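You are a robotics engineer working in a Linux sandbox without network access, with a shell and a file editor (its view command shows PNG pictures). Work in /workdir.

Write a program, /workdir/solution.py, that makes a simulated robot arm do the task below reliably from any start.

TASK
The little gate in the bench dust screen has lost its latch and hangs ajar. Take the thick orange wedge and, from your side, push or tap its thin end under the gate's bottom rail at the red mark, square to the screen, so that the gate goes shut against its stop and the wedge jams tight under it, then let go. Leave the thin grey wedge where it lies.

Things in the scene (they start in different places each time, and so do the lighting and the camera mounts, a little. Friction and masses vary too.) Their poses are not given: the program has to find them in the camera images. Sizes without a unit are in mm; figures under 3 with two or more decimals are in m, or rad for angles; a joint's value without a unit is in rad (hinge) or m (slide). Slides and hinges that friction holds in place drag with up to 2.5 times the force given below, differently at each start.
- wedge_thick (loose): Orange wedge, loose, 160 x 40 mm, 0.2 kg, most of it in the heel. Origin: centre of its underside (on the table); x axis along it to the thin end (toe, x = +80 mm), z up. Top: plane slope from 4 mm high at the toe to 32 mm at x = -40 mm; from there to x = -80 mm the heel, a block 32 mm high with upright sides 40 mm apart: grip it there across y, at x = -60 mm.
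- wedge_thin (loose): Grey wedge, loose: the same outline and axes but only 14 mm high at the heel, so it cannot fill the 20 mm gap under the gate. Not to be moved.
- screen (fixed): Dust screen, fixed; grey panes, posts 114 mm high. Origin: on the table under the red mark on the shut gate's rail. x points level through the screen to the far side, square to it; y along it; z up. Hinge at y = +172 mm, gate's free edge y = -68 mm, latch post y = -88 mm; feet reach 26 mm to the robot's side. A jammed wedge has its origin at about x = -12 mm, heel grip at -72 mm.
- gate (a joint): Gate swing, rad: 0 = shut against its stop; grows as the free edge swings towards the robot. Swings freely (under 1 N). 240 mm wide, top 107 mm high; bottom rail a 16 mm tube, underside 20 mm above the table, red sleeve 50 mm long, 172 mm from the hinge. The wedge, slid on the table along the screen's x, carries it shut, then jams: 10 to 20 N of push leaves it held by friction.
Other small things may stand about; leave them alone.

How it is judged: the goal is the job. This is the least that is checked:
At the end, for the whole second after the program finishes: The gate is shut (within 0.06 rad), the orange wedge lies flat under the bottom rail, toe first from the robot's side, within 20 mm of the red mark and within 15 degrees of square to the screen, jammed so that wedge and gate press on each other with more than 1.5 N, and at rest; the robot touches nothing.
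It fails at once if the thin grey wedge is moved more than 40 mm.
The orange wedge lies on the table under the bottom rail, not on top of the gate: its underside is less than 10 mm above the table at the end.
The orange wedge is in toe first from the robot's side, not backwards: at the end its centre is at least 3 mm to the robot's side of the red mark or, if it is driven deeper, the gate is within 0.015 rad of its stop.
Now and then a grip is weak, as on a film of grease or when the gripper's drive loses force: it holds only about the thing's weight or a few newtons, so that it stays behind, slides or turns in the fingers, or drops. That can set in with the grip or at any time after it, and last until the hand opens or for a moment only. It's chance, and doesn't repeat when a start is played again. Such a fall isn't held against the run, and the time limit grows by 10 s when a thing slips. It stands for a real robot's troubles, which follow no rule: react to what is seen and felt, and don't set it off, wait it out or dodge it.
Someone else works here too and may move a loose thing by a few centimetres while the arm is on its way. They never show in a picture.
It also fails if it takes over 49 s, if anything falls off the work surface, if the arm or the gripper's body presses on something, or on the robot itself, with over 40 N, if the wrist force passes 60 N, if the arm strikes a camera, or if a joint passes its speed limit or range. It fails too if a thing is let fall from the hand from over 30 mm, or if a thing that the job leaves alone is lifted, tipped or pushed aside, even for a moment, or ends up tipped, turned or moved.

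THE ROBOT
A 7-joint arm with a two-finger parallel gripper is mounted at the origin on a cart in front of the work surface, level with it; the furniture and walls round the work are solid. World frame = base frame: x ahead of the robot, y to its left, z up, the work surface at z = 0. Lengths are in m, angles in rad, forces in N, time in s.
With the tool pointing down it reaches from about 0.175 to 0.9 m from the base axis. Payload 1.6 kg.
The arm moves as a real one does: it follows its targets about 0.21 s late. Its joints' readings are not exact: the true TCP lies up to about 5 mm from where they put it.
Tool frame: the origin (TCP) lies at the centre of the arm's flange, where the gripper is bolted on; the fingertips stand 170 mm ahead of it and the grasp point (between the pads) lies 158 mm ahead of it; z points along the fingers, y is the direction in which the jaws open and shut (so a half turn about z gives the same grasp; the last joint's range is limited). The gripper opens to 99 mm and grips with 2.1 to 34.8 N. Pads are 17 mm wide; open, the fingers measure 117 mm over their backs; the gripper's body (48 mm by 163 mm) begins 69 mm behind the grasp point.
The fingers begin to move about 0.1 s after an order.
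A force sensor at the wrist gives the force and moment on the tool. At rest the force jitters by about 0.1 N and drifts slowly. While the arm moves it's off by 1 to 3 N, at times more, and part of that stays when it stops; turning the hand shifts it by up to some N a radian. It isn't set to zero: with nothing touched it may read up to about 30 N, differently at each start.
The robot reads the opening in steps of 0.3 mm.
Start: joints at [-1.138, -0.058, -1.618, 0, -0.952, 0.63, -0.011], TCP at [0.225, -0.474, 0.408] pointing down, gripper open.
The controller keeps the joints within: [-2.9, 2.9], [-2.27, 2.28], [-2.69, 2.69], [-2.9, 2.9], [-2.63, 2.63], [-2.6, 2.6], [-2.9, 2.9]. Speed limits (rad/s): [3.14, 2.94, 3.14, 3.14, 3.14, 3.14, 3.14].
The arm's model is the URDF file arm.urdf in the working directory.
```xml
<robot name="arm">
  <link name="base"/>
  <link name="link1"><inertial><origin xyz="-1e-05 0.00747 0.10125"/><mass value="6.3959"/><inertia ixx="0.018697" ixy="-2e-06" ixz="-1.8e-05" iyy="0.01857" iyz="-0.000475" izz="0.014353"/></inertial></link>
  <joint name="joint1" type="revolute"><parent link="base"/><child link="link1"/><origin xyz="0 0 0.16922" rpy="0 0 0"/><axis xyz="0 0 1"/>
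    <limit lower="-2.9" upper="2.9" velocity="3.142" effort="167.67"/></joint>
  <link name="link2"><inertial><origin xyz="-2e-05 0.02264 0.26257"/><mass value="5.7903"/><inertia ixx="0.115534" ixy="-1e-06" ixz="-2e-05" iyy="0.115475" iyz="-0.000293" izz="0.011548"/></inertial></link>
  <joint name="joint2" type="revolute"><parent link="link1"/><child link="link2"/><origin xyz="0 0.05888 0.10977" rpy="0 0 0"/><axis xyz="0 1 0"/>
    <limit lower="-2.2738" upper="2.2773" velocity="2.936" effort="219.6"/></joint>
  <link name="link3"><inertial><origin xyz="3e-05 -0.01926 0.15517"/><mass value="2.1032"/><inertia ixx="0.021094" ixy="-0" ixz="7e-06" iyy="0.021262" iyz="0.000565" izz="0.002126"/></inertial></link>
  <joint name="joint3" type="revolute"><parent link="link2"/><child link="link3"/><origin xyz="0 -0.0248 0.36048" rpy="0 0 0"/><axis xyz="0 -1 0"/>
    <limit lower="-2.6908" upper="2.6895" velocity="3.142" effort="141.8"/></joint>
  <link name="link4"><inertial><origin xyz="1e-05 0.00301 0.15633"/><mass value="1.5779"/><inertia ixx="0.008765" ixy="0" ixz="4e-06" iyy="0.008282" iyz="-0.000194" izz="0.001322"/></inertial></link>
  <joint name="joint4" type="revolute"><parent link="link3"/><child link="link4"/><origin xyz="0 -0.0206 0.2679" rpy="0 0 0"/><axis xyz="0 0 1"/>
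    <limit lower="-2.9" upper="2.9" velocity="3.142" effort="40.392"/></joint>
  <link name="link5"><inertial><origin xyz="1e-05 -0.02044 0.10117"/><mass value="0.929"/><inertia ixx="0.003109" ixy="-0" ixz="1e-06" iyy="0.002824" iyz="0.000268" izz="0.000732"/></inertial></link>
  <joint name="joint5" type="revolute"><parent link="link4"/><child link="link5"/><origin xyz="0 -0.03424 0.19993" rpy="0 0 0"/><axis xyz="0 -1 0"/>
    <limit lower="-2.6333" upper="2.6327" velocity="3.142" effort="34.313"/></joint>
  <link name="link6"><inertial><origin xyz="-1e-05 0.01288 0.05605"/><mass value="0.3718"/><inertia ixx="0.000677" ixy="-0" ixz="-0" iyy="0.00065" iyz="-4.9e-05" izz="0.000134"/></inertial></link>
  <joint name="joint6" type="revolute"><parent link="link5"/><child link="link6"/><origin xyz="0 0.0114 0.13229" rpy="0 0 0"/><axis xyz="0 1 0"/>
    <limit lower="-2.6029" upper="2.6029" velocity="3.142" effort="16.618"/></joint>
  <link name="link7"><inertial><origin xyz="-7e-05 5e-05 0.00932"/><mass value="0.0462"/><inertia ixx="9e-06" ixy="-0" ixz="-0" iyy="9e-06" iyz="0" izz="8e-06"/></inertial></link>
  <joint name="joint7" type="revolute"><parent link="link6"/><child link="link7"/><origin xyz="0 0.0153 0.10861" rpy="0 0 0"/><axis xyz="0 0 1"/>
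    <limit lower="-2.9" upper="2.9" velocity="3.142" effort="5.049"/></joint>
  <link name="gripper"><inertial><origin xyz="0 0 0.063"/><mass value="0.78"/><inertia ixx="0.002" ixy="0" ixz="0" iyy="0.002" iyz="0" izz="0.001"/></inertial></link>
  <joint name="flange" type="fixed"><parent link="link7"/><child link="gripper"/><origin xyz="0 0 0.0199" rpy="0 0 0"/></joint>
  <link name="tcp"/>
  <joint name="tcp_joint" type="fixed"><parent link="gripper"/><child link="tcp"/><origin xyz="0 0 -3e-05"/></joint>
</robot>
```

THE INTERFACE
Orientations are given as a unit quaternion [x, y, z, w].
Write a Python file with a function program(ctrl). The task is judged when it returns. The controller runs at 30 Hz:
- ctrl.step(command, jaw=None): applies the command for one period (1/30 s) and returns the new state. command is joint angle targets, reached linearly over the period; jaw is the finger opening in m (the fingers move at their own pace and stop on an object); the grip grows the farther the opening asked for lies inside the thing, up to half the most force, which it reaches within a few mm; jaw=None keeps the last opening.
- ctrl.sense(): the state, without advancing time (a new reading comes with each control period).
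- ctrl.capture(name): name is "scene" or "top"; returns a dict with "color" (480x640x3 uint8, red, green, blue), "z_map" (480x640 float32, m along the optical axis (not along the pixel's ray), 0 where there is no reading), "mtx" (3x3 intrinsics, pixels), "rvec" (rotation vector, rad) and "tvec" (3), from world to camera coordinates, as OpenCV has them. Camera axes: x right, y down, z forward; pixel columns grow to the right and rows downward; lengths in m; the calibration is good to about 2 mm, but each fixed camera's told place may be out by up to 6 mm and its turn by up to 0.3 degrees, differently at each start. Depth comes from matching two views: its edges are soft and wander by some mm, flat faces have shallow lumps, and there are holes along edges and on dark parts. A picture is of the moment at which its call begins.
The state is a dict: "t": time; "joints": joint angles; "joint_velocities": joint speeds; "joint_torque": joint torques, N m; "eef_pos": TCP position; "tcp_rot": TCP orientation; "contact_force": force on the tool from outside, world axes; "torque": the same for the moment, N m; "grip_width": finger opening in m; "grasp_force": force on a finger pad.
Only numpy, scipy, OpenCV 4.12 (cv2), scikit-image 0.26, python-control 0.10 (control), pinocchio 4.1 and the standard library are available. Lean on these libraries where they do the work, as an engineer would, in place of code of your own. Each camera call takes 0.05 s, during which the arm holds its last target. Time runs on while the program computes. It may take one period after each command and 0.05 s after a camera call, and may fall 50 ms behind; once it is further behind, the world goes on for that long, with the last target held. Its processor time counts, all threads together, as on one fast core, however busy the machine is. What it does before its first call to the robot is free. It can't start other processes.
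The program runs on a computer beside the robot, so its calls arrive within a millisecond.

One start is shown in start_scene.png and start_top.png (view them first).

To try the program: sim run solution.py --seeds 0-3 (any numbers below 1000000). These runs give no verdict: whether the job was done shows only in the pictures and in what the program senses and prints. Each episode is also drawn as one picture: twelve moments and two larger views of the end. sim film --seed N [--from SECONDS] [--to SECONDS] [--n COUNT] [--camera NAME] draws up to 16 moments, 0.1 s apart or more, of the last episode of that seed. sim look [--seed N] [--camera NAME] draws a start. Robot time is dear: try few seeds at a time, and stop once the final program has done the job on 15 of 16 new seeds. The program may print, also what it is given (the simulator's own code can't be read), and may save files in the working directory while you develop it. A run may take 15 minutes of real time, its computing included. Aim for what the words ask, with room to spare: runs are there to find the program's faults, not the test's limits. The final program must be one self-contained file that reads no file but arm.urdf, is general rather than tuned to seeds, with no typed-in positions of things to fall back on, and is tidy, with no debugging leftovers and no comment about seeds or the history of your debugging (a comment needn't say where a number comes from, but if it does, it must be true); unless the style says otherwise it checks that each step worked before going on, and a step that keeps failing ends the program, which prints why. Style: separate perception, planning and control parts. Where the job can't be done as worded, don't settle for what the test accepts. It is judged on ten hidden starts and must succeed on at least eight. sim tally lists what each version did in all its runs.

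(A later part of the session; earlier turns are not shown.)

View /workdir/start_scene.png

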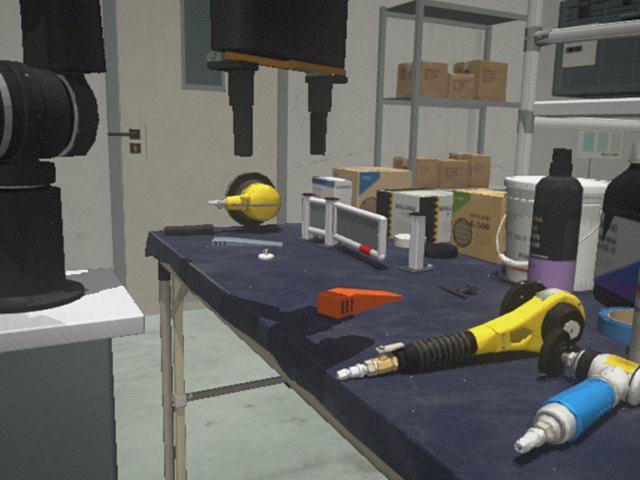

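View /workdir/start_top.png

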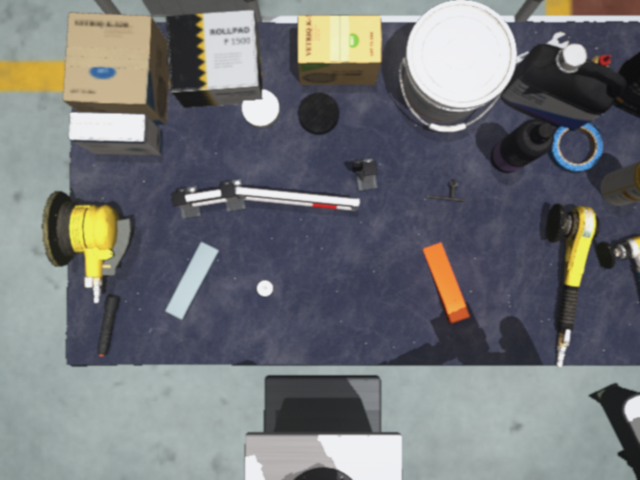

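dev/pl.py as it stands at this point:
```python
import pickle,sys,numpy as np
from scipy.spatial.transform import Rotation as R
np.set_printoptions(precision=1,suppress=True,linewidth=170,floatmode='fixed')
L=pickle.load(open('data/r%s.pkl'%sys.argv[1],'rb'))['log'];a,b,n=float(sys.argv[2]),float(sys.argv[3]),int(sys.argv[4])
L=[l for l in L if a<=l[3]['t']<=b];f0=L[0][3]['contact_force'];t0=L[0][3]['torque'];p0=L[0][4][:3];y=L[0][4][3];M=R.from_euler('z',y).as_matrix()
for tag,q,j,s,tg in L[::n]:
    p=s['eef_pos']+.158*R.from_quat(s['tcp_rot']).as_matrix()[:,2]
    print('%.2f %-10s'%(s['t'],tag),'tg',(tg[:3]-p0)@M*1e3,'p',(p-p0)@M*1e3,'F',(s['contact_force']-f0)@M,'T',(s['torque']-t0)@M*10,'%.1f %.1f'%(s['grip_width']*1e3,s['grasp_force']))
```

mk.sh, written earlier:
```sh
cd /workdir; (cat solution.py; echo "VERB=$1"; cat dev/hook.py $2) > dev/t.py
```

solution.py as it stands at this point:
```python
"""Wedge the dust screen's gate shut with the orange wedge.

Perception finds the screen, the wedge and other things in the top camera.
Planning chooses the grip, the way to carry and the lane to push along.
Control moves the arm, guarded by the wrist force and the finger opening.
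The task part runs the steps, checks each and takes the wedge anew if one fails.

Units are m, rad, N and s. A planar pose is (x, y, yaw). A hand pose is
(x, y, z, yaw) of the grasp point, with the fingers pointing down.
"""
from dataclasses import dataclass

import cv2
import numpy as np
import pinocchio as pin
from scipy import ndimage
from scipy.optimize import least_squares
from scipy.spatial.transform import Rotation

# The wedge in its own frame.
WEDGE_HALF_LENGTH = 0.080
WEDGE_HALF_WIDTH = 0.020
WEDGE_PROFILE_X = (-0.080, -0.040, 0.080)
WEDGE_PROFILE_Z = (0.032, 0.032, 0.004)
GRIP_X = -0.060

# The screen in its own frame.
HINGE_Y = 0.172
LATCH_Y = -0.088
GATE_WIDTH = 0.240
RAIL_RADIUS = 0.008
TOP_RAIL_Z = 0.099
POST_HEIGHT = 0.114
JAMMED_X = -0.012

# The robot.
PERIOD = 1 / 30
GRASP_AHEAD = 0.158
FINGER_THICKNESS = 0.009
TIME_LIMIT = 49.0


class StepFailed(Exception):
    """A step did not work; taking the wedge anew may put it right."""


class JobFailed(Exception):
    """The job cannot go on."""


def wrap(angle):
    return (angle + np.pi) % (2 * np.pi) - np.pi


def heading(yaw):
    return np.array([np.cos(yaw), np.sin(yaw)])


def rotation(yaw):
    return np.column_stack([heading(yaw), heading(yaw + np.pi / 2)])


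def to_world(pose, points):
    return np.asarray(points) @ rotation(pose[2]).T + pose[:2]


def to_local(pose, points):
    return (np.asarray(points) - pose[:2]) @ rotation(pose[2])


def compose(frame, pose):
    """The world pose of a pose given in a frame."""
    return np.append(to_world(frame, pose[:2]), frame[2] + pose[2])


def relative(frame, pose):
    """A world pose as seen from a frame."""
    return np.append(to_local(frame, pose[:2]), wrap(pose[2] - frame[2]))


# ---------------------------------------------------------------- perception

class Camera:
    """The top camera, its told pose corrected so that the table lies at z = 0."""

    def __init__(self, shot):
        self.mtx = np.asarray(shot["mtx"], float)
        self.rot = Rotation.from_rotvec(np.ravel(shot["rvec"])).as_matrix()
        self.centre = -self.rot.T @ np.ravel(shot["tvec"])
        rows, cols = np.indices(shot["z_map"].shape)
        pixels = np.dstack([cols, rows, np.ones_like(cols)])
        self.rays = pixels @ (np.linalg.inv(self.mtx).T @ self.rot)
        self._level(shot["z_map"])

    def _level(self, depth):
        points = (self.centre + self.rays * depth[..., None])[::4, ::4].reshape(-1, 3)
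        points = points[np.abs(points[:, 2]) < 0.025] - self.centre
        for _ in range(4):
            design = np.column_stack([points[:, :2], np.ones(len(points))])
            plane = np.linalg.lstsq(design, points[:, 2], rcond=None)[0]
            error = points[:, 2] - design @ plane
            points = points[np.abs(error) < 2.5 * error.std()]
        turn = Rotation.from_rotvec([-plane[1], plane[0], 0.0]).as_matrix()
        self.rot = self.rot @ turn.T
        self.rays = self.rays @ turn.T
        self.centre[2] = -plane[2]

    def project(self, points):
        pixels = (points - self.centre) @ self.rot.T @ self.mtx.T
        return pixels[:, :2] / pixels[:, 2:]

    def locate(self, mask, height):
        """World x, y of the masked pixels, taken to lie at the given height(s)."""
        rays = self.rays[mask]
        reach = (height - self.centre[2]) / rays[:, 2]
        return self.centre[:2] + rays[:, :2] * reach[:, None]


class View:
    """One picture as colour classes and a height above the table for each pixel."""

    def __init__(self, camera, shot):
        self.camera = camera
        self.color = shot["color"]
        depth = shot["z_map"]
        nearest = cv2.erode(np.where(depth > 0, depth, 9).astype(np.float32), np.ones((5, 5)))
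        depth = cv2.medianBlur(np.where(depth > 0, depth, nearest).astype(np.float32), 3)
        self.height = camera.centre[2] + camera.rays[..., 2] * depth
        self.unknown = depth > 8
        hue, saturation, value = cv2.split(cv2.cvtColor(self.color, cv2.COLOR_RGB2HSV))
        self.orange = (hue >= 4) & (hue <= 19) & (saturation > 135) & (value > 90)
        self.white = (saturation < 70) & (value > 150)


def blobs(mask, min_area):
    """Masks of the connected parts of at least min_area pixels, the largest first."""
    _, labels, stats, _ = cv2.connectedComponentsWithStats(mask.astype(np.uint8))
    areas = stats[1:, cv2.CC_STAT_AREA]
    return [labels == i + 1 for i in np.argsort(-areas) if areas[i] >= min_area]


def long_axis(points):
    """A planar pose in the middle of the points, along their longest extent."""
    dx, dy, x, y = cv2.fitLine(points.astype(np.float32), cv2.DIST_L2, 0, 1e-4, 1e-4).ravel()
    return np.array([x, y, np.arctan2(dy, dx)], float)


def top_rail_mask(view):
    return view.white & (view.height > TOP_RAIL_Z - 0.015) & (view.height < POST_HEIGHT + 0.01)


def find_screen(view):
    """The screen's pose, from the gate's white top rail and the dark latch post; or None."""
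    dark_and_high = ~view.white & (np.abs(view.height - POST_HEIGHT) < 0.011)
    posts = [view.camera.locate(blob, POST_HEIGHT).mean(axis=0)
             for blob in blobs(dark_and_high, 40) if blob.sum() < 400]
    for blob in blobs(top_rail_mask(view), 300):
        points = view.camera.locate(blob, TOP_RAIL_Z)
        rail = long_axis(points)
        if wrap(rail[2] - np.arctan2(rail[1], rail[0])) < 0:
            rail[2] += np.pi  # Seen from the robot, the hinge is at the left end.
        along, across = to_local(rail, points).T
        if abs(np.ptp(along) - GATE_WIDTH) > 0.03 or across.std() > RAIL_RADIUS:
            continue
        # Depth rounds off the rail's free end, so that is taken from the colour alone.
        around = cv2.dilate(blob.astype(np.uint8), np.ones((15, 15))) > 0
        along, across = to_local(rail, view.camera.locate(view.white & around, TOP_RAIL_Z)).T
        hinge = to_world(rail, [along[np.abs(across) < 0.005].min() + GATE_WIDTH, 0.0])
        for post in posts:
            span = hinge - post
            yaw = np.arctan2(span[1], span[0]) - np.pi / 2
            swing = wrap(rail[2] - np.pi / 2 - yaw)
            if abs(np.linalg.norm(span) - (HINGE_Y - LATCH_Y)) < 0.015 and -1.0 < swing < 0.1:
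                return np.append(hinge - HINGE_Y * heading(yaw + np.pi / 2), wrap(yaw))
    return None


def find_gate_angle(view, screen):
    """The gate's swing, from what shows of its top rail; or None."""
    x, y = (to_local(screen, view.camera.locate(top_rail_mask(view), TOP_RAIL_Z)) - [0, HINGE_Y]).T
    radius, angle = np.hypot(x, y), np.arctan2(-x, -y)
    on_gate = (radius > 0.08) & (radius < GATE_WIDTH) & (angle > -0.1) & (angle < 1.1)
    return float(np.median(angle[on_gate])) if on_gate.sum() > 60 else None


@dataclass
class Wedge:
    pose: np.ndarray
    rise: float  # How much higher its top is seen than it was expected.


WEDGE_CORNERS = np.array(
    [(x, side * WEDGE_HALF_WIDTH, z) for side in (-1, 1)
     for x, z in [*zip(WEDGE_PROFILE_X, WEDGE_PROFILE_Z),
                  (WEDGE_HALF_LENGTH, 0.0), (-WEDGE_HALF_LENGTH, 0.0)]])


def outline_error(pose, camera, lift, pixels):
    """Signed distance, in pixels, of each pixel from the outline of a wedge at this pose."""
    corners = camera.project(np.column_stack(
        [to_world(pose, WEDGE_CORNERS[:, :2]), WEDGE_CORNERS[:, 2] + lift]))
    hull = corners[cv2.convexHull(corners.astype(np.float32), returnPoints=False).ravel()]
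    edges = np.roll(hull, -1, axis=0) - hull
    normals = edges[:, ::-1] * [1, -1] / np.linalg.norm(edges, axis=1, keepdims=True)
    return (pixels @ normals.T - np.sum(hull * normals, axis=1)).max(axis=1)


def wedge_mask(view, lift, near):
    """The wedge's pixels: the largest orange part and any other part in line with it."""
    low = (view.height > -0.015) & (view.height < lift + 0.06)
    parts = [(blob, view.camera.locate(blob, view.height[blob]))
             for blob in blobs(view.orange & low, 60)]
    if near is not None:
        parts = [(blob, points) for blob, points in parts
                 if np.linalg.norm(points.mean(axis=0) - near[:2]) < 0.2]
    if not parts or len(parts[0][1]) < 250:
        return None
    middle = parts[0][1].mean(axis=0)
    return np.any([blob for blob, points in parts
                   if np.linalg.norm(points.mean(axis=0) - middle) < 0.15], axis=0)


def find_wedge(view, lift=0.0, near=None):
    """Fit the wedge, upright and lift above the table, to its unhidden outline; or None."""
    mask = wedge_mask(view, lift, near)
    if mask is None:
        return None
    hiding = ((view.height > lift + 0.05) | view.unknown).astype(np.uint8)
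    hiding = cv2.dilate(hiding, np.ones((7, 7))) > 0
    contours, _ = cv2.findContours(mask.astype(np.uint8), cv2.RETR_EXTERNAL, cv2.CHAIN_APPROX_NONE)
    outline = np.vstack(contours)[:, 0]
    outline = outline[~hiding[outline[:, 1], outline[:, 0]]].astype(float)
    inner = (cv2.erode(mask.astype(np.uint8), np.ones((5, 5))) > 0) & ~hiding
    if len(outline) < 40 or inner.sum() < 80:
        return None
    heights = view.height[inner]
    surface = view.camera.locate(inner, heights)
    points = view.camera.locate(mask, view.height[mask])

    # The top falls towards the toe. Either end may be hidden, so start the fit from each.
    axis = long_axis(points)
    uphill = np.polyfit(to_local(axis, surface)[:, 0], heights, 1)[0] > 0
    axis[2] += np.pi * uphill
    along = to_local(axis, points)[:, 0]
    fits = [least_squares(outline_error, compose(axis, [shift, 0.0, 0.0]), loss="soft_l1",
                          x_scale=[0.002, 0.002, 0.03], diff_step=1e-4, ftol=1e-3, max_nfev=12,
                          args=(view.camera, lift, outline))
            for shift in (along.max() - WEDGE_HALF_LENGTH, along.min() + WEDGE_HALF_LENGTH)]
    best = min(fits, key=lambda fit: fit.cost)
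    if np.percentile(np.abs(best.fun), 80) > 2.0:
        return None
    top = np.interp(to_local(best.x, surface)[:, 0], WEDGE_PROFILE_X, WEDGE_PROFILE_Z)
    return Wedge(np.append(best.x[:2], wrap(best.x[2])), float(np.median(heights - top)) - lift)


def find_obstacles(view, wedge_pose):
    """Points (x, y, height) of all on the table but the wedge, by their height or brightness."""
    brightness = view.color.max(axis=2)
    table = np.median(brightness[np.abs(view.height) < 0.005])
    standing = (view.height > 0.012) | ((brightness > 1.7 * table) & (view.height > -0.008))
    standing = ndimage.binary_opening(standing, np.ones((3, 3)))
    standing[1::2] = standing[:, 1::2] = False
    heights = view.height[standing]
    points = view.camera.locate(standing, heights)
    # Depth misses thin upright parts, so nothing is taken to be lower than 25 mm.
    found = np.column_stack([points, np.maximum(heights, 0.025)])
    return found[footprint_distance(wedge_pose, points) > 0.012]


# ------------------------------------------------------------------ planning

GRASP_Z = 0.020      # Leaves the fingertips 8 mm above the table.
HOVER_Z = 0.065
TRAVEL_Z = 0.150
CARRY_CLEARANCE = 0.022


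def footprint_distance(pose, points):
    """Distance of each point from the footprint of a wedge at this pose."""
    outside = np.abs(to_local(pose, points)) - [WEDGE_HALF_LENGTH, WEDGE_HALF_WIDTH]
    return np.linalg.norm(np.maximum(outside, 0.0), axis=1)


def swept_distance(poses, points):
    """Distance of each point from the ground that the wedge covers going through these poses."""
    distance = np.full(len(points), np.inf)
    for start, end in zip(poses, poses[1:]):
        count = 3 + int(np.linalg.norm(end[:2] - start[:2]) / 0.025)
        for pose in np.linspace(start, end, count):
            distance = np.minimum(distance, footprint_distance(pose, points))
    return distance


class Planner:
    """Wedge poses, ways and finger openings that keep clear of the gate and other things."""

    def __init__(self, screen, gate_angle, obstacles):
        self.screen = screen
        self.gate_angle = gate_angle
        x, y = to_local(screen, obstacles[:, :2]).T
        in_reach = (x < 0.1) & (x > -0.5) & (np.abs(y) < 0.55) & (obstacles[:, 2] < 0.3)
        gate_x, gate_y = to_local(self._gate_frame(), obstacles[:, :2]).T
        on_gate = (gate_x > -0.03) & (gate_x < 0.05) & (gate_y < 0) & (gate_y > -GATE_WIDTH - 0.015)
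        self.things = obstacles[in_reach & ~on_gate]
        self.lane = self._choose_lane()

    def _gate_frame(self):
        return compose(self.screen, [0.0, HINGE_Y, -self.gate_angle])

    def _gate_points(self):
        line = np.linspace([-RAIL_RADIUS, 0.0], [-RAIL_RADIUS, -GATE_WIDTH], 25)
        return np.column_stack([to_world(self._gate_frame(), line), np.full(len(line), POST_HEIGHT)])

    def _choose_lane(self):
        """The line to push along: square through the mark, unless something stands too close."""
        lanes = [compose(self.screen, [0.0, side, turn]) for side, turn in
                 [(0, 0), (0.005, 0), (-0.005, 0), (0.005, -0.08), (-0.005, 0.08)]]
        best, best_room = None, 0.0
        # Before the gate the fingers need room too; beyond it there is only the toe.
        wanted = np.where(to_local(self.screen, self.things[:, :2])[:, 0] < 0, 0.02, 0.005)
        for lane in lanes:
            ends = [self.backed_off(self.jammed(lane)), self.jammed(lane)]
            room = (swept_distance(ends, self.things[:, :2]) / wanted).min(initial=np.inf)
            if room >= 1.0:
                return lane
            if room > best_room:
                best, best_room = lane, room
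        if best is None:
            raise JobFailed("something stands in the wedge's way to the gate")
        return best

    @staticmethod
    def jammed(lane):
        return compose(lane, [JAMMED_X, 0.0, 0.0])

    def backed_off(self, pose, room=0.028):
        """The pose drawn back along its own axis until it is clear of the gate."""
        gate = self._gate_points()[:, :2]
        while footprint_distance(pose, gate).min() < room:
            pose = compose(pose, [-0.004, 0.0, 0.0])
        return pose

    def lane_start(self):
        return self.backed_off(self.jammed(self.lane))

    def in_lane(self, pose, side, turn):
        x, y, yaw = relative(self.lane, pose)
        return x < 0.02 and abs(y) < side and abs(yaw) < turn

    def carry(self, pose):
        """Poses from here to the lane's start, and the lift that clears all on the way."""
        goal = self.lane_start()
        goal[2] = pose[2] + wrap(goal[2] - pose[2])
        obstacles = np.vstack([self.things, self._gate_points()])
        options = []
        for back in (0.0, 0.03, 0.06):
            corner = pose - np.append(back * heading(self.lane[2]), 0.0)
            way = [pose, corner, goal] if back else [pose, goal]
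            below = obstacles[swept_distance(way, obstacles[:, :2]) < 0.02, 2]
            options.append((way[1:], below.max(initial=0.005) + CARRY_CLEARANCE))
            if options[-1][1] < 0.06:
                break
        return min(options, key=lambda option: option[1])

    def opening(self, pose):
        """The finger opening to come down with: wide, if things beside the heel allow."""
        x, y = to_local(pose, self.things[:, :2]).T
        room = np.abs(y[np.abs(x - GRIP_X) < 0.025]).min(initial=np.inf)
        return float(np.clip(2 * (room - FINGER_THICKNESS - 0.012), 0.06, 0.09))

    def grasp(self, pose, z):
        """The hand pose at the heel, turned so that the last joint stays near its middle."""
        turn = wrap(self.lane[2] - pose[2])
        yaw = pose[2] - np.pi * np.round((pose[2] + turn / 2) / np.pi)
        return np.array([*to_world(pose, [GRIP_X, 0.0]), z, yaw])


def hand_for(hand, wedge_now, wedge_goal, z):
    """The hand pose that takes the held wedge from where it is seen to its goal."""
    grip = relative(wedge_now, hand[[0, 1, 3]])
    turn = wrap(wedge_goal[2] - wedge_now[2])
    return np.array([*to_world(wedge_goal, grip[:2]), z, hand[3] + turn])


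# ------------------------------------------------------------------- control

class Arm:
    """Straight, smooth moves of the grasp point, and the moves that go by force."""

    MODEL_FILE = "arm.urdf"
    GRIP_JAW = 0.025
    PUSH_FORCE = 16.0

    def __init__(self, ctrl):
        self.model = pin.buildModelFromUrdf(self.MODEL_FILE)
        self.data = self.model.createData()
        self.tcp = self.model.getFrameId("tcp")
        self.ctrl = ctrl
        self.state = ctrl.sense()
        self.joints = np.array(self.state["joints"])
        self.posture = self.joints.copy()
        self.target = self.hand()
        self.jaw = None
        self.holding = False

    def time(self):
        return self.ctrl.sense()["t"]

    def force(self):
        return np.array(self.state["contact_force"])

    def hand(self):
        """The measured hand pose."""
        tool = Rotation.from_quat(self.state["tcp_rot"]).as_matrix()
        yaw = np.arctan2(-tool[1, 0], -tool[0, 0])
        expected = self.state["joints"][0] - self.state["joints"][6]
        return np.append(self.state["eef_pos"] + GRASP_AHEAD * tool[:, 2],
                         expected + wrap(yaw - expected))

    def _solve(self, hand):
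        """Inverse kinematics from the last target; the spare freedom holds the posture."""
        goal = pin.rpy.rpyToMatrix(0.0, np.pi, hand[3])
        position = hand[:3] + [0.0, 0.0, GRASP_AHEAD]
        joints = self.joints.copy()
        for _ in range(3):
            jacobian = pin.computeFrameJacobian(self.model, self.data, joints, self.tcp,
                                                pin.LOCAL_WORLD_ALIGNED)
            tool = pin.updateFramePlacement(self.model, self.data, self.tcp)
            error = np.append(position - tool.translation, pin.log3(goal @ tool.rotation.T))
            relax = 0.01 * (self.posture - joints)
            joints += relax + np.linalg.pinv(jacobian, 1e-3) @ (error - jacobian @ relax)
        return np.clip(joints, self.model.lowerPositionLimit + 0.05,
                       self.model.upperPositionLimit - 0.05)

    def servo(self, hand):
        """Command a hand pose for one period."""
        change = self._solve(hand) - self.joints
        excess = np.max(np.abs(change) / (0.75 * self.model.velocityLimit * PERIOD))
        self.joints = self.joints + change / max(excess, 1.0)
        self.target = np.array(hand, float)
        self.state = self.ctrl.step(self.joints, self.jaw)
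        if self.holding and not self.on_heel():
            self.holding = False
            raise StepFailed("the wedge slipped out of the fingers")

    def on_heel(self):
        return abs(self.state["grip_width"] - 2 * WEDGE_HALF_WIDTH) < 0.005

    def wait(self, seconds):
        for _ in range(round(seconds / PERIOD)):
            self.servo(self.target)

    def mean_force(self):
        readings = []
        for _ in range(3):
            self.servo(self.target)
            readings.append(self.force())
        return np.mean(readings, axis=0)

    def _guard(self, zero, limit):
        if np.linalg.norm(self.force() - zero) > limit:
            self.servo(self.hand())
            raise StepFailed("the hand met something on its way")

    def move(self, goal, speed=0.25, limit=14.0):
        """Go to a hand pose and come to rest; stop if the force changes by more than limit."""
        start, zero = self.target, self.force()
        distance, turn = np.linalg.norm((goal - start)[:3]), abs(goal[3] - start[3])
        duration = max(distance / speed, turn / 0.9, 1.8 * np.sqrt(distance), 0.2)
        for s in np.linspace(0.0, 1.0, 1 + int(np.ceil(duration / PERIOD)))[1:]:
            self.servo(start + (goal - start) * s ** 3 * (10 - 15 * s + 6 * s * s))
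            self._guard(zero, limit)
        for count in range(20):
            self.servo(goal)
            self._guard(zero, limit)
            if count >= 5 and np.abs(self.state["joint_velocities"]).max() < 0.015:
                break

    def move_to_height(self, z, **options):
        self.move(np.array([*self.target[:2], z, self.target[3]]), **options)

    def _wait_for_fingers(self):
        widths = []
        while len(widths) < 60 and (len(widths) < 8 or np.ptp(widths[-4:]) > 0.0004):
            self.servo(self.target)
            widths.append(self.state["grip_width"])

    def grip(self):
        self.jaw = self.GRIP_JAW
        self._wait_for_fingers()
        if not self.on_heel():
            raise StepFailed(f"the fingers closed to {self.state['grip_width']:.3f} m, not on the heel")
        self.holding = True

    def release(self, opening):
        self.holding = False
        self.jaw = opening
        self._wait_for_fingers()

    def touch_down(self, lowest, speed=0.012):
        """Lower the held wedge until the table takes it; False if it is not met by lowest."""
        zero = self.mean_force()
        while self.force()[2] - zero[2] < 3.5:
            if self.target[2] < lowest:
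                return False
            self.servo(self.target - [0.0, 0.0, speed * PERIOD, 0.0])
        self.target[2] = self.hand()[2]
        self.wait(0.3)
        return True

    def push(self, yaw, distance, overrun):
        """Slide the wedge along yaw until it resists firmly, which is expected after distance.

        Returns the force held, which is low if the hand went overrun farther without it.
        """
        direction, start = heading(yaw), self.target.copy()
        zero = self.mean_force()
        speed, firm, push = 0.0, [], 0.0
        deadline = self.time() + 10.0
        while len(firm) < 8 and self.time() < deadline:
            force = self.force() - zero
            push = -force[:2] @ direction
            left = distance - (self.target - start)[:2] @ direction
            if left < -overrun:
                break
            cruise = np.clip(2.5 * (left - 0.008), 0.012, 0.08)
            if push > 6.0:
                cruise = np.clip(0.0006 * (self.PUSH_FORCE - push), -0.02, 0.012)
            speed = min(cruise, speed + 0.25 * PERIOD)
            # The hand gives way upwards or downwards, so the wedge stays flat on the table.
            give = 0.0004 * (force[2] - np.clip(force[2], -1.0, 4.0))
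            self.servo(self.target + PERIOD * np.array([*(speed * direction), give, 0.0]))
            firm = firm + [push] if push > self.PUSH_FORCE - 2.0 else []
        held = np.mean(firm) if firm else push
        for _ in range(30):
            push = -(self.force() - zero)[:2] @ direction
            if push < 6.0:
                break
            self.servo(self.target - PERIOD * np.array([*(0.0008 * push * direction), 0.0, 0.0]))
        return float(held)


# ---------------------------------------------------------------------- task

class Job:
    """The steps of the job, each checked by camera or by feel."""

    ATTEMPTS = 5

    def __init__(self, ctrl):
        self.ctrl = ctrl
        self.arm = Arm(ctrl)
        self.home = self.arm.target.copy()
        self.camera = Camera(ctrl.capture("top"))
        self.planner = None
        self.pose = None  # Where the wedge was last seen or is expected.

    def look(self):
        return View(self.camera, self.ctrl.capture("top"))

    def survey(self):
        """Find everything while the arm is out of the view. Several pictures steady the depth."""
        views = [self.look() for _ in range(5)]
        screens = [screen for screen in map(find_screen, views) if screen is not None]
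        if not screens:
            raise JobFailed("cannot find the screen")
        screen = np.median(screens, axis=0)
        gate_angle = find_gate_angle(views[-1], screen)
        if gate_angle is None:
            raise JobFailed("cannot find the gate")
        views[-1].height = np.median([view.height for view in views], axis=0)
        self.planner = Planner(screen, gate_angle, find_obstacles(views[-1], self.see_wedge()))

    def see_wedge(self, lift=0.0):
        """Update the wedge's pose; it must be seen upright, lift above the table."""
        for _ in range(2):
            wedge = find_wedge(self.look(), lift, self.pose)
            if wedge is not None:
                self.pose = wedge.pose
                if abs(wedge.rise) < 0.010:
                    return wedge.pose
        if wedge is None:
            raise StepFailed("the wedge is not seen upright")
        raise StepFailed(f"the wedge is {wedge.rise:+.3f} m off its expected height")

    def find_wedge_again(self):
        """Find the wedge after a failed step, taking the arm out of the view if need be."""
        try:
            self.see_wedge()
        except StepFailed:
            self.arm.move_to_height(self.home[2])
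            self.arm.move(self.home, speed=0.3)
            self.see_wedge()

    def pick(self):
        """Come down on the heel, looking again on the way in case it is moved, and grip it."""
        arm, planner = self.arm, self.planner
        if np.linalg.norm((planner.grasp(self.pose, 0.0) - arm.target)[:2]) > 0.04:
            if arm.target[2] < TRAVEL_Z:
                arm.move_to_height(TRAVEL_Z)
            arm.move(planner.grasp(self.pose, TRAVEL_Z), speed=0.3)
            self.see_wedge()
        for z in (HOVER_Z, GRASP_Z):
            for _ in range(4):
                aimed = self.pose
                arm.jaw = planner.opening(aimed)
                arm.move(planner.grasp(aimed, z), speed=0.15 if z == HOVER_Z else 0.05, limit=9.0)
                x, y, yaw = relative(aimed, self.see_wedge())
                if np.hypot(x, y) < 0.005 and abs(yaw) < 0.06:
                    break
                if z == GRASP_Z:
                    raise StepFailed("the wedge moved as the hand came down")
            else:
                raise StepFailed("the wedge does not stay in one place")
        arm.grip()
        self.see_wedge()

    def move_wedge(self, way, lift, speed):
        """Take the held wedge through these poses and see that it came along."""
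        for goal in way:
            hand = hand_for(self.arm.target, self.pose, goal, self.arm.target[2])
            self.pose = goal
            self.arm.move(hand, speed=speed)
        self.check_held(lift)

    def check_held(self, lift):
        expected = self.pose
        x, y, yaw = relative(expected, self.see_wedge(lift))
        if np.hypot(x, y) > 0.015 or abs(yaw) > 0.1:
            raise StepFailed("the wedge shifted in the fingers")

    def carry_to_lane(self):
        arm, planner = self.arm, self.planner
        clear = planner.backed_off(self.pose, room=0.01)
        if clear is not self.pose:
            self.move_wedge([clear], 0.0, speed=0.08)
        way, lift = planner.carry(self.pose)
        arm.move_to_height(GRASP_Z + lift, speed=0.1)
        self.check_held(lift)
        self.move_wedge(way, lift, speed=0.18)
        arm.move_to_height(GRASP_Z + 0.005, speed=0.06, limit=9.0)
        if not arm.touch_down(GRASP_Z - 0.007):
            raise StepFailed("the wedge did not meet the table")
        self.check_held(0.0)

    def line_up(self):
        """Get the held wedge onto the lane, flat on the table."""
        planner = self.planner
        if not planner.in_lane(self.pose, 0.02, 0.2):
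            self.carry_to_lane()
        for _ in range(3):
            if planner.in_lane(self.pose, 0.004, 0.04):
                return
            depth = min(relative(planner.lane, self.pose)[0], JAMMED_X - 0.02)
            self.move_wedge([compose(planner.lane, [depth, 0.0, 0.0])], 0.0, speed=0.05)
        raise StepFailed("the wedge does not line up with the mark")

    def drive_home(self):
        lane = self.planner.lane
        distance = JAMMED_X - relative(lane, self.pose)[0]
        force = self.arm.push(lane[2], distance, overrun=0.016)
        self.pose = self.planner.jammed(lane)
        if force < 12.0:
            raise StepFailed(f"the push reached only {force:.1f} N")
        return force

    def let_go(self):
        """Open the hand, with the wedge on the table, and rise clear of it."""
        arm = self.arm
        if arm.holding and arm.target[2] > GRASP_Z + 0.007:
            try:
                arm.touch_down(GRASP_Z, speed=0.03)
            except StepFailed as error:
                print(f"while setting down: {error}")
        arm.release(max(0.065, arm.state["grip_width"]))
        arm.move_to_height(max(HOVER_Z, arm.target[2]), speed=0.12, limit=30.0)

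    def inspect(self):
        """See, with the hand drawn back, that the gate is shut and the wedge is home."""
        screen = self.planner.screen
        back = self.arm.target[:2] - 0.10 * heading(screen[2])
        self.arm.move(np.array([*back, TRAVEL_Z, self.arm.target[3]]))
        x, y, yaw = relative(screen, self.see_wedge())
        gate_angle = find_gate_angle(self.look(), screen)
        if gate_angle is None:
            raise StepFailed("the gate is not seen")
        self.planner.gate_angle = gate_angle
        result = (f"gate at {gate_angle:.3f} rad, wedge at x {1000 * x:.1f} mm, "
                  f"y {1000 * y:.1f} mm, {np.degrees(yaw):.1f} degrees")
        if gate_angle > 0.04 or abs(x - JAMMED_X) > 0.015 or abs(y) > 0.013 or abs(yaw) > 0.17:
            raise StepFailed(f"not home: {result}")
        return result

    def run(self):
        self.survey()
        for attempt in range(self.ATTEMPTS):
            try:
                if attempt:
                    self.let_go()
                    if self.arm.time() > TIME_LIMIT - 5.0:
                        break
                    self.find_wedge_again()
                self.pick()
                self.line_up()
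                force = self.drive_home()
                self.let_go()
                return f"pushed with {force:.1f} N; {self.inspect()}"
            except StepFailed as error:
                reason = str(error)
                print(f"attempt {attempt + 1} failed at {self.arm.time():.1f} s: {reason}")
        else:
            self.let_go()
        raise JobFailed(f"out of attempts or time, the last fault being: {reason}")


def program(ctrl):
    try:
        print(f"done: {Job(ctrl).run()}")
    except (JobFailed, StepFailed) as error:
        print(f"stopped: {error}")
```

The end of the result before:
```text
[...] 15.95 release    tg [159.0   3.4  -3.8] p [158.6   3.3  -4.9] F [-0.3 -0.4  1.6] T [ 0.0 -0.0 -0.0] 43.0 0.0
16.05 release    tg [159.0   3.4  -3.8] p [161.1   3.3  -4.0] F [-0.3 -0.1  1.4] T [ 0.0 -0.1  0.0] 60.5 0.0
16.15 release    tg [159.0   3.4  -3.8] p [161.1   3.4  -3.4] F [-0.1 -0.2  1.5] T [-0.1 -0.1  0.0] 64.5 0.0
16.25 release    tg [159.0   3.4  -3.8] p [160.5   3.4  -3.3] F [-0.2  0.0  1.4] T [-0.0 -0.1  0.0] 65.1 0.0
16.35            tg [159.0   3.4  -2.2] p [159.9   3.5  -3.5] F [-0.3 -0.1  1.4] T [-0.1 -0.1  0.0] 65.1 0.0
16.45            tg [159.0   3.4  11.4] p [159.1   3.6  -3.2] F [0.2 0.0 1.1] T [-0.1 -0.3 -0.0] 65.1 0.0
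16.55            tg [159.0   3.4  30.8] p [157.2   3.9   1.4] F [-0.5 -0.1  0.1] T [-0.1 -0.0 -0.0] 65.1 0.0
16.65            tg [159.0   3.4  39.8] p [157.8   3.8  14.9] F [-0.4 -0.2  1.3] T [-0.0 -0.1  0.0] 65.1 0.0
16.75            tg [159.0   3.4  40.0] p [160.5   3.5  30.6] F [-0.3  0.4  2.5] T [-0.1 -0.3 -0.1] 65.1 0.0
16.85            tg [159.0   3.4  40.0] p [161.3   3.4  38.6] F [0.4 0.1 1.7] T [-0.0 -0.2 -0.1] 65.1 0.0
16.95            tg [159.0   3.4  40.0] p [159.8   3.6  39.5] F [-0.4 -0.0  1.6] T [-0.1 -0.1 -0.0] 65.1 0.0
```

```bash
cd /workdir; python3 - <<'E'
s=open('solution.py').read()
a=s.index("    def touch_down("); b=s.index("# ---------------------------------------------------------------------- task")
s=s[:a]+'''    def touch_down(self, lowest, speed=0.008):
        """Lower the held wedge until the table takes it; False if it is not met by lowest."""
        self.zero = self.mean_force() + [0.0, 0.0, WEDGE_WEIGHT]
        while self.force()[2] - self.zero[2] < 1.0:
            if self.target[2] < lowest:
                return False
            self.servo(self.target - [0.0, 0.0, speed * PERIOD, 0.0])
        self.target[2] = self.hand()[2] + 0.0003
        self.wait(0.3)
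        return True

    def push(self, yaw, distance, overrun):
        """Slide the wedge along yaw until it resists firmly, which is expected after distance.

        Returns the force held, which is low if the hand went overrun farther without it.
        """
        direction, start = heading(yaw), self.hand()
        speed, firm, push = 0.0, [], 0.0
        deadline = self.time() + 9.0
        while len(firm) < 10 and self.time() < deadline:
            force = self.force() - self.zero
            push = -force[:2] @ direction
            if (self.hand() - start)[:2] @ direction > distance + overrun:
                break
            left = distance - (self.target - start)[:2] @ direction
            cruise = np.clip(2.5 * left, 0.012, 0.07)
            if push > 9.0:
                cruise = np.clip(0.0012 * (self.PUSH_FORCE - push), -0.02, 0.012)
            speed = min(cruise, speed + 0.2 * PERIOD)
            # A light pressure keeps the heel on the table without much friction.
            give = 0.0005 * (force[2] - np.clip(force[2], 1.5, 3.5))
            self.servo(self.target + PERIOD * np.array([*(speed * direction), give, 0.0]))
            firm = firm + [push] if push > self.PUSH_FORCE - 2.0 else []
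        return float(np.mean(firm) if firm else push)


'''+s[b:]
s=s.replace("PUSH_FORCE = 16.0","PUSH_FORCE = 18.0")
s=s.replace("GRIP_X = -0.060\n","WEDGE_WEIGHT = 2.0\nGRIP_X = -0.060\n")
s=s.replace("""        self.holding = False

    def time""","""        self.holding = False
        self.zero = self.force()  # The force reading with nothing touched.

    def time""")
s=s.replace("""    def grip(self):
""","""    def grip(self):
        self.zero = self.mean_force()
""")
s=s.replace("arm.move_to_height(GRASP_Z + 0.005, speed=0.06","arm.move_to_height(GRASP_Z + 0.004, speed=0.06")
open('solution.py','w').write(s)
E
cat > dev/pull.py <<'E'
def extra(c,arm):
    arm.wait(2.0)
    J=_J[0]; pl=J.planner
    arm.move(pl.grasp(J.pose,HOVER_Z)); arm.jaw=0.06
    arm.move(pl.grasp(J.pose,GRASP_Z),speed=0.05); arm.grip()
    d=heading(J.pose[2]); h0=arm.hand(); c.tag='pull'
    for i in range(75):
        f=arm.force()-arm.zero
        arm.servo(arm.target-PERIOD*np.array([*(0.006*d),-0.0006*f[2],0]))
        if i%6==0: print('pull %.1f mm Fx %.1f Fz %.1f'%((h0-arm.hand())[:2]@d*1e3,f[:2]@d,f[2]))
_J=[None]
_oj=Job.__init__
def _ij(self,c): _oj(self,c); _J[0]=self
Job.__init__=_ij
E
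sh dev/mk.sh 0 dev/pull.py; sim run dev/t.py --seeds 1-3
```

```text
seed 1: ran (25.27 s, 0.1 s of it while the program computed)
  peaks (forces smoothed over 0.04 s; joint_speed as a share of its limit): {'wrist_N': 18.22, 'joint_speed': 0.29}
  printed:
    done: pushed with 17.1 N; gate at 0.013 rad, wedge at x -13.6 mm, y 3.6 mm, -1.0 degrees
    pull -0.0 mm Fx -1.7 Fz 3.2
    pull 0.0 mm Fx -2.3 Fz 5.8
    pull 0.0 mm Fx 1.6 Fz -0.2
    pull 0.3 mm Fx 5.0 Fz -4.0
    pull 0.6 mm Fx 6.1 Fz -3.5
    pull 1.1 mm Fx 6.3 Fz -2.0
    pull 1.9 mm Fx 6.2 Fz -0.7
    pull 3.3 mm Fx 5.5 Fz 1.0
    pull 6.4 mm Fx 3.4 Fz 4.0
    pull 8.9 mm Fx 3.7 Fz 4.2
    pull 11.2 mm Fx 3.2 Fz 3.3
    pull 13.3 mm Fx 1.9 Fz 1.6
    pull 15.1 mm Fx 0.9 Fz -0.5
    log 3166
seed 2: ran (25.6 s, 0.1 s of it while the program computed)
  peaks (forces smoothed over 0.04 s; joint_speed as a share of its limit): {'wrist_N': 21.73, 'joint_speed': 0.31}; upsets: ['wedge_thick was moved 19 mm at 1.3 s']
  printed:
    done: pushed with 16.4 N; gate at 0.002 rad, wedge at x -11.5 mm, y 0.7 mm, 0.1 degrees
    pull 0.0 mm Fx -1.8 Fz 4.0
    pull -0.0 mm Fx -1.4 Fz 5.5
    pull 0.0 mm Fx 2.5 Fz -0.9
    pull 0.6 mm Fx 5.2 Fz -4.0
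    pull 1.2 mm Fx 5.8 Fz -3.2
    pull 2.5 mm Fx 3.9 Fz 0.6
    pull 5.0 mm Fx 2.7 Fz 3.3
    pull 7.0 mm Fx 3.1 Fz 3.1
    pull 9.0 mm Fx 2.3 Fz 2.1
    pull 10.8 mm Fx 1.6 Fz 1.0
    pull 12.2 mm Fx 0.7 Fz -0.3
    pull 13.2 mm Fx 0.2 Fz -1.4
    pull 13.9 mm Fx 0.2 Fz -1.3
    log 4292
seed 3: ran (24.22 s, 0.09 s of it while the program computed)
  peaks (forces smoothed over 0.04 s; joint_speed as a share of its limit): {'wrist_N': 25.19, 'joint_speed': 0.31}; upsets: ['wedge_thick was moved 25 mm at 1.0 s']
  printed:
    done: pushed with 16.3 N; gate at -0.002 rad, wedge at x -11.9 mm, y 1.4 mm, -1.4 degrees
    pull -0.0 mm Fx -1.8 Fz 3.6
    pull 0.0 mm Fx -1.9 Fz 5.4
    pull 0.0 mm Fx 2.2 Fz -1.1
    pull 1.3 mm Fx 4.8 Fz -4.9
    pull 3.2 mm Fx 4.6 Fz -2.9
    pull 4.8 mm Fx 3.8 Fz 0.6
    pull 5.7 mm Fx 3.5 Fz 2.6
    pull 7.0 mm Fx 4.0 Fz 3.1
    pull 8.7 mm Fx 3.7 Fz 2.2
    pull 10.5 mm Fx 3.1 Fz 1.5
    pull 12.0 mm Fx 2.2 Fz 0.5
    pull 13.4 mm Fx 1.4 Fz -0.9
    pull 14.5 mm Fx 0.6 Fz -1.8
    log 3993
seed 1 drawn, picture: /workdir/pics/film_15_1.png
seed 2 drawn, picture: /workdir/pics/film_15_2.png
seed 3 drawn, picture: /workdir/pics/film_15_3.png
3 run
```

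```bash
cd /workdir; python3 dev/pl.py 3993 8.0 16 4; sh dev/mk.sh 0;  sim run dev/t.py --seeds 4-11
```

```text
8.01 touch_down tg [0.0 0.0 0.0] p [-0.0 -0.0  1.6] F [0.0 0.0 0.0] T [0.0 0.0 0.0] 39.9 17.3
8.14 touch_down tg [ 0.0  0.0 -1.1] p [-0.0 -0.0  0.5] F [-0.8 -0.5  5.5] T [-0.3  0.4  0.0] 39.9 17.3
8.28 touch_down tg [0.0 0.0 0.8] p [-0.0 -0.0  0.5] F [-2.4 -0.2  9.4] T [ 0.3  3.7 -0.0] 39.9 17.4
8.41 touch_down tg [0.0 0.0 0.8] p [-0.0 -0.0  0.5] F [-1.6 -0.3  3.1] T [0.2 2.8 0.1] 39.9 17.3
8.59 push       tg [1.3 0.0 0.7] p [0.0 0.0 0.5] F [-0.8 -0.1  1.1] T [0.2 1.4 0.0] 39.9 17.3
8.72 push       tg [6.2 0.2 0.6] p [0.3 0.1 0.5] F [-0.9  0.0  0.5] T [0.1 1.3 0.1] 39.9 17.3
8.86 push       tg [14.5  0.4  0.4] p [4.6 0.2 0.7] F [-0.3  0.0 -0.3] T [-0.0  0.1  0.1] 39.9 17.3
8.99 push       tg [23.9  0.7  0.2] p [11.6  0.3  0.5] F [ 0.5 -0.2  0.1] T [0.0 0.1 0.1] 39.9 17.3
9.12 push       tg [31.1  0.9  0.4] p [15.0  0.7  0.4] F [-13.8  -2.5  19.3] T [-3.2 22.6 -0.3] 39.9 17.3
9.26 push       tg [31.7  0.9  1.4] p [20.1  1.2  0.3] F [-15.5  -0.5  21.5] T [-0.3 25.6  0.3] 39.9 17.4
9.39 push       tg [32.9  0.9  2.0] p [30.2  0.9  0.5] F [ 1.3 -0.5 -0.1] T [-0.1 -2.1  0.1] 39.9 17.4
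9.53 push       tg [37.3  1.1  1.8] p [32.5  1.0  1.3] F [-0.1 -0.1  0.3] T [0.1 0.1 0.1] 39.9 17.4
9.66 push       tg [45.3  1.3  1.6] p [35.7  1.1  1.8] F [-0.4  0.1  0.2] T [0.0 0.1 0.1] 39.9 17.4
9.79 push       tg [54.6  1.5  1.4] p [42.6  1.2  1.9] F [-0.5  0.5  0.0] T [-0.0  0.0  0.1] 39.9 17.4
9.93 push       tg [64.0  1.8  1.1] p [50.9  1.5  1.4] F [ 0.4 -0.2  0.5] T [0.0 0.0 0.1] 39.9 17.4
10.06 push       tg [73.3  2.1  0.9] p [59.9  1.8  1.0] F [-0.1  0.6 -0.3] T [ 0.1 -0.1  0.0] 39.9 17.4
10.19 push       tg [82.6  2.3  0.6] p [69.1  2.0  0.9] F [-0.0  0.3 -0.1] T [-0.0  0.0  0.1] 39.9 17.4
10.32 push       tg [92.0  2.6  0.4] p [78.5  2.3  0.8] F [-0.5 -0.5 -0.2] T [0.0 0.0 0.1] 39.9 17.4
10.46 push       tg [101.3   2.9   0.2] p [87.8  2.5  0.6] F [-1.1 -0.2 -0.0] T [-0.0  0.0  0.0] 39.9 17.4
10.59 push       tg [110.6   3.1  -0.0] p [97.1  2.8  0.4] F [-0.3 -0.1 -0.1] T [0.1 0.1 0.1] 39.9 17.4
10.72 push       tg [120.0   3.4  -0.2] p [105.7   3.1   0.1] F [-1.1  0.1  1.6] T [0.3 3.9 0.2] 39.9 17.4
10.86 push       tg [124.8   3.5   0.1] p [108.3   3.3   0.0] F [-17.3  -1.5  21.4] T [-1.9 29.5 -0.8] 39.9 17.4
10.99 push       tg [124.9   3.5   1.2] p [114.6   3.3   0.0] F [-12.5  -1.5  14.2] T [-1.0 21.3 -1.0] 39.9 17.4
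11.12 push       tg [126.8   3.6   1.3] p [122.2   2.9   0.0] F [-1.5 -1.8 -2.7] T [-3.1  4.1 -1.4] 39.9 17.4
11.26 push       tg [132.0   3.7   0.9] p [124.4   2.9   0.2] F [-2.9 -3.6 -4.0] T [-5.3  6.3 -2.4] 39.9 17.3
11.39 push       tg [136.8   3.9   0.4] p [128.3   3.0   0.3] F [-3.0 -3.9 -4.2] T [-5.5  6.8 -2.5] 39.9 17.3
11.53 push       tg [140.2   4.0  -0.1] p [134.4   3.4   0.2] F [-1.4 -2.0 -3.4] T [-3.3  4.2 -1.6] 39.9 17.4
11.66 push       tg [142.7   4.0  -0.5] p [139.0   4.0   0.0] F [-0.4 -2.0 -2.9] T [-3.1  3.1 -1.3] 39.9 17.4
11.79 push       tg [144.4   4.1  -0.8] p [141.2   4.2   0.0] F [-3.5 -1.3  2.0] T [-1.6  7.2 -0.4] 39.9 17.4
11.93 push       tg [146.0   4.1  -0.8] p [142.4   4.4  -0.0] F [-6.5 -1.0  7.0] T [-1.0 12.8 -0.1] 39.9 17.4
12.06 push       tg [147.6   4.2  -0.7] p [143.8   4.4  -0.1] F [-7.1 -1.1  7.2] T [-1.0 13.3 -0.1] 39.9 17.4
12.19 push       tg [149.2   4.2  -0.6] p [145.1   4.5  -0.1] F [-7.1 -1.1  7.2] T [-1.0 13.6 -0.0] 39.9 17.4
12.32 push       tg [150.8   4.3  -0.5] p [146.5   4.5  -0.1] F [-6.8 -1.0  6.3] T [-1.1 13.0  0.0] 39.9 17.4
12.46 push       tg [152.4   4.3  -0.5] p [148.3   4.6  -0.0] F [-6.3 -1.0  5.1] T [-0.9 12.1  0.2] 39.9 17.4
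12.59 push       tg [153.9   4.4  -0.3] p [148.5   4.6  -0.0] F [-10.9  -2.1   9.0] T [-3.8 19.3  0.2] 39.9 17.4
12.72 push       tg [154.9   4.4  -0.0] p [148.6   4.7  -0.1] F [-13.0  -2.5  10.8] T [-4.4 22.6  0.2] 39.9 17.4
12.86 push       tg [155.5   4.4   0.4] p [148.7   4.7  -0.1] F [-14.7  -2.8  11.0] T [-5.0 24.9  0.1] 39.9 17.4
12.99 push       tg [156.0   4.4   0.7] p [148.7   4.7  -0.1] F [-15.2  -2.7   9.7] T [-4.8 25.8 -0.1] 39.9 17.4
13.12 push       tg [156.4   4.4   1.0] p [148.8   4.7  -0.0] F [-15.8  -3.2   8.6] T [-5.6 26.1 -0.2] 39.9 17.4
13.26 push       tg [156.8   4.4   1.2] p [148.8   4.8  -0.1] F [-16.1  -3.2   7.5] T [-5.5 26.4 -0.2] 39.9 17.4
13.39 push       tg [157.1   4.4   1.3] p [148.9   4.7  -0.0] F [-16.2  -3.1   6.7] T [-5.7 26.7 -0.3] 39.9 17.4
13.53 push       tg [157.3   4.5   1.4] p [148.8   4.8  -0.1] F [-16.4  -3.2   6.6] T [-5.8 27.1 -0.2] 39.9 17.4
13.66 release    tg [157.4   4.5   1.4] p [148.8   4.8  -0.0] F [-16.8  -3.2   6.5] T [-6.0 27.5 -0.3] 39.9 17.4
13.79 release    tg [157.4   4.5   1.4] p [160.0   4.7   2.2] F [ 0.6 -0.5  3.4] T [-0.0 -0.7  0.0] 56.2 0.0
13.93 release    tg [157.4   4.5   1.4] p [160.3   4.9   2.9] F [0.1 0.2 2.3] T [ 0.0 -0.1  0.1] 64.5 0.0
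14.06 release    tg [157.4   4.5   1.4] p [159.2   4.9   2.4] F [-0.6  0.3  2.6] T [ 0.0 -0.1  0.1] 65.1 0.0
14.19            tg [157.4   4.5  10.6] p [158.1   5.0   1.9] F [0.2 0.2 2.2] T [-0.0 -0.3  0.0] 65.1 0.0
14.32            tg [157.4   4.5  36.1] p [155.5   5.1   6.3] F [-0.0  0.2  1.4] T [ 0.0 -0.1  0.1] 65.1 0.0
14.46            tg [157.4   4.5  45.3] p [157.0   4.9  25.5] F [0.1 1.0 2.7] T [ 0.1 -0.1  0.1] 65.1 0.0
14.59            tg [157.4   4.5  45.3] p [159.9   4.5  42.1] F [ 0.1 -0.3  3.2] T [ 0.0 -0.2  0.1] 65.1 0.0
14.72            tg [157.4   4.5  45.3] p [158.3   4.6  44.8] F [-0.5  0.2  2.4] T [ 0.2  0.0 -0.0] 65.1 0.0
14.86            tg [154.8   4.4  47.5] p [157.1   4.6  44.4] F [ 0.0 -0.3  2.3] T [ 0.0 -0.2  0.0] 65.1 0.0
14.99            tg [133.9   3.8  65.3] p [154.6   4.4  46.0] F [ 0.7 -0.0  1.6] T [ 0.0 -0.7  0.1] 65.1 0.0
15.12            tg [98.1  2.8 95.7] p [138.9   4.0  57.0] F [1.4 0.3 2.1] T [-0.0 -0.6  0.1] 65.1 0.0
15.26            tg [ 67.8   1.9 121.5] p [111.1   3.1  82.3] F [-0.9  0.1  1.7] T [ 0.1 -0.2 -0.0] 65.1 0.0
15.39            tg [ 57.6   1.6 130.2] p [ 83.3   2.2 110.7] F [0.5 1.2 2.5] T [-0.0  0.3  0.1] 65.1 0.0
15.53            tg [ 57.5   1.6 130.3] p [ 67.1   1.6 127.3] F [0.0 0.0 2.9] T [0.1 0.3 0.1] 65.1 0.0
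15.66            tg [ 57.5   1.6 130.3] p [ 60.8   1.6 130.1] F [0.7 0.2 3.0] T [ 0.0 -0.1  0.0] 65.1 0.0
15.89            tg [ 57.5   1.6 130.3] p [ 57.5   1.7 128.4] F [ 0.3 -0.2  2.4] T [ 0.1 -0.2  0.1] 65.1 0.0
seed 4: ran (17.93 s, 0.1 s of it while the program computed)
  peaks (forces smoothed over 0.04 s; joint_speed as a share of its limit): {'wrist_N': 17.19, 'joint_speed': 0.32}
  printed:
    done: pushed with 16.4 N; gate at -0.004 rad, wedge at x -11.1 mm, y 2.8 mm, -0.7 degrees
    log 7220
seed 5: ran (19.05 s, 0.15 s of it while the program computed)
  peaks (forces smoothed over 0.04 s; joint_speed as a share of its limit): {'wrist_N': 22.84, 'joint_speed': 0.55}
  printed:
    done: pushed with 16.3 N; gate at 0.002 rad, wedge at x -12.2 mm, y -2.9 mm, 1.2 degrees
    log 5820
seed 6: ran (23.75 s, 0.15 s of it while the program computed)
  peaks (forces smoothed over 0.04 s; joint_speed as a share of its limit): {'wrist_N': 20.07, 'joint_speed': 0.52}
  printed:
    attempt 1 failed at 6.5 s: the wedge slipped out of the fingers
    done: pushed with 16.4 N; gate at -0.003 rad, wedge at x -11.8 mm, y -0.4 mm, 1.7 degrees
    log 5338
seed 7: ran (18.4 s, 0.17 s of it while the program computed)
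  peaks (forces smoothed over 0.04 s; joint_speed as a share of its limit): {'wrist_N': 17.49, 'joint_speed': 0.38}
  printed:
    done: pushed with 16.3 N; gate at 0.004 rad, wedge at x -11.7 mm, y 0.2 mm, -1.0 degrees
    log 7545
seed 8: ran (18.77 s, 0.13 s of it while the program computed)
  peaks (forces smoothed over 0.04 s; joint_speed as a share of its limit): {'wrist_N': 17.75, 'joint_speed': 0.51}; upsets: ['wedge_thick was moved 16 mm at 2.5 s']
  printed:
    done: pushed with 16.8 N; gate at -0.014 rad, wedge at x -9.7 mm, y -2.0 mm, 0.9 degrees
    log 2965
seed 9: ran (20.49 s, 0.09 s of it while the program computed)
  peaks (forces smoothed over 0.04 s; joint_speed as a share of its limit): {'wrist_N': 31.11, 'joint_speed': 0.51}; upsets: ['wedge_thick was moved 22 mm at 2.6 s']
  printed:
    done: pushed with 16.4 N; gate at -0.015 rad, wedge at x -9.7 mm, y 1.9 mm, -0.0 degrees
    log 8323
seed 10: ran (18.56 s, 0.09 s of it while the program computed)
  peaks (forces smoothed over 0.04 s; joint_speed as a share of its limit): {'wrist_N': 27.18, 'joint_speed': 0.44}
  printed:
    done: pushed with 16.3 N; gate at -0.003 rad, wedge at x -9.6 mm, y 1.5 mm, -0.7 degrees
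    log 3216
seed 11: ran (18.82 s, 0.08 s of it while the program computed)
  peaks (forces smoothed over 0.04 s; joint_speed as a share of its limit): {'wrist_N': 17.8, 'joint_speed': 0.55}
  printed:
    done: pushed with 16.5 N; gate at -0.005 rad, wedge at x -11.3 mm, y -1.8 mm, 1.1 degrees
    log 4170
seed 4 drawn, picture: /workdir/pics/film_23_4.png
seed 5 drawn, picture: /workdir/pics/film_23_5.png
seed 6 drawn, picture: /workdir/pics/film_23_6.png
seed 7 drawn, picture: /workdir/pics/film_23_7.png
seed 8 drawn, picture: /workdir/pics/film_23_8.png
seed 9 drawn, picture: /workdir/pics/film_23_9.png
seed 10 drawn, picture: /workdir/pics/film_23_10.png
seed 11 drawn, picture: /workdir/pics/film_23_11.png
8 run
```

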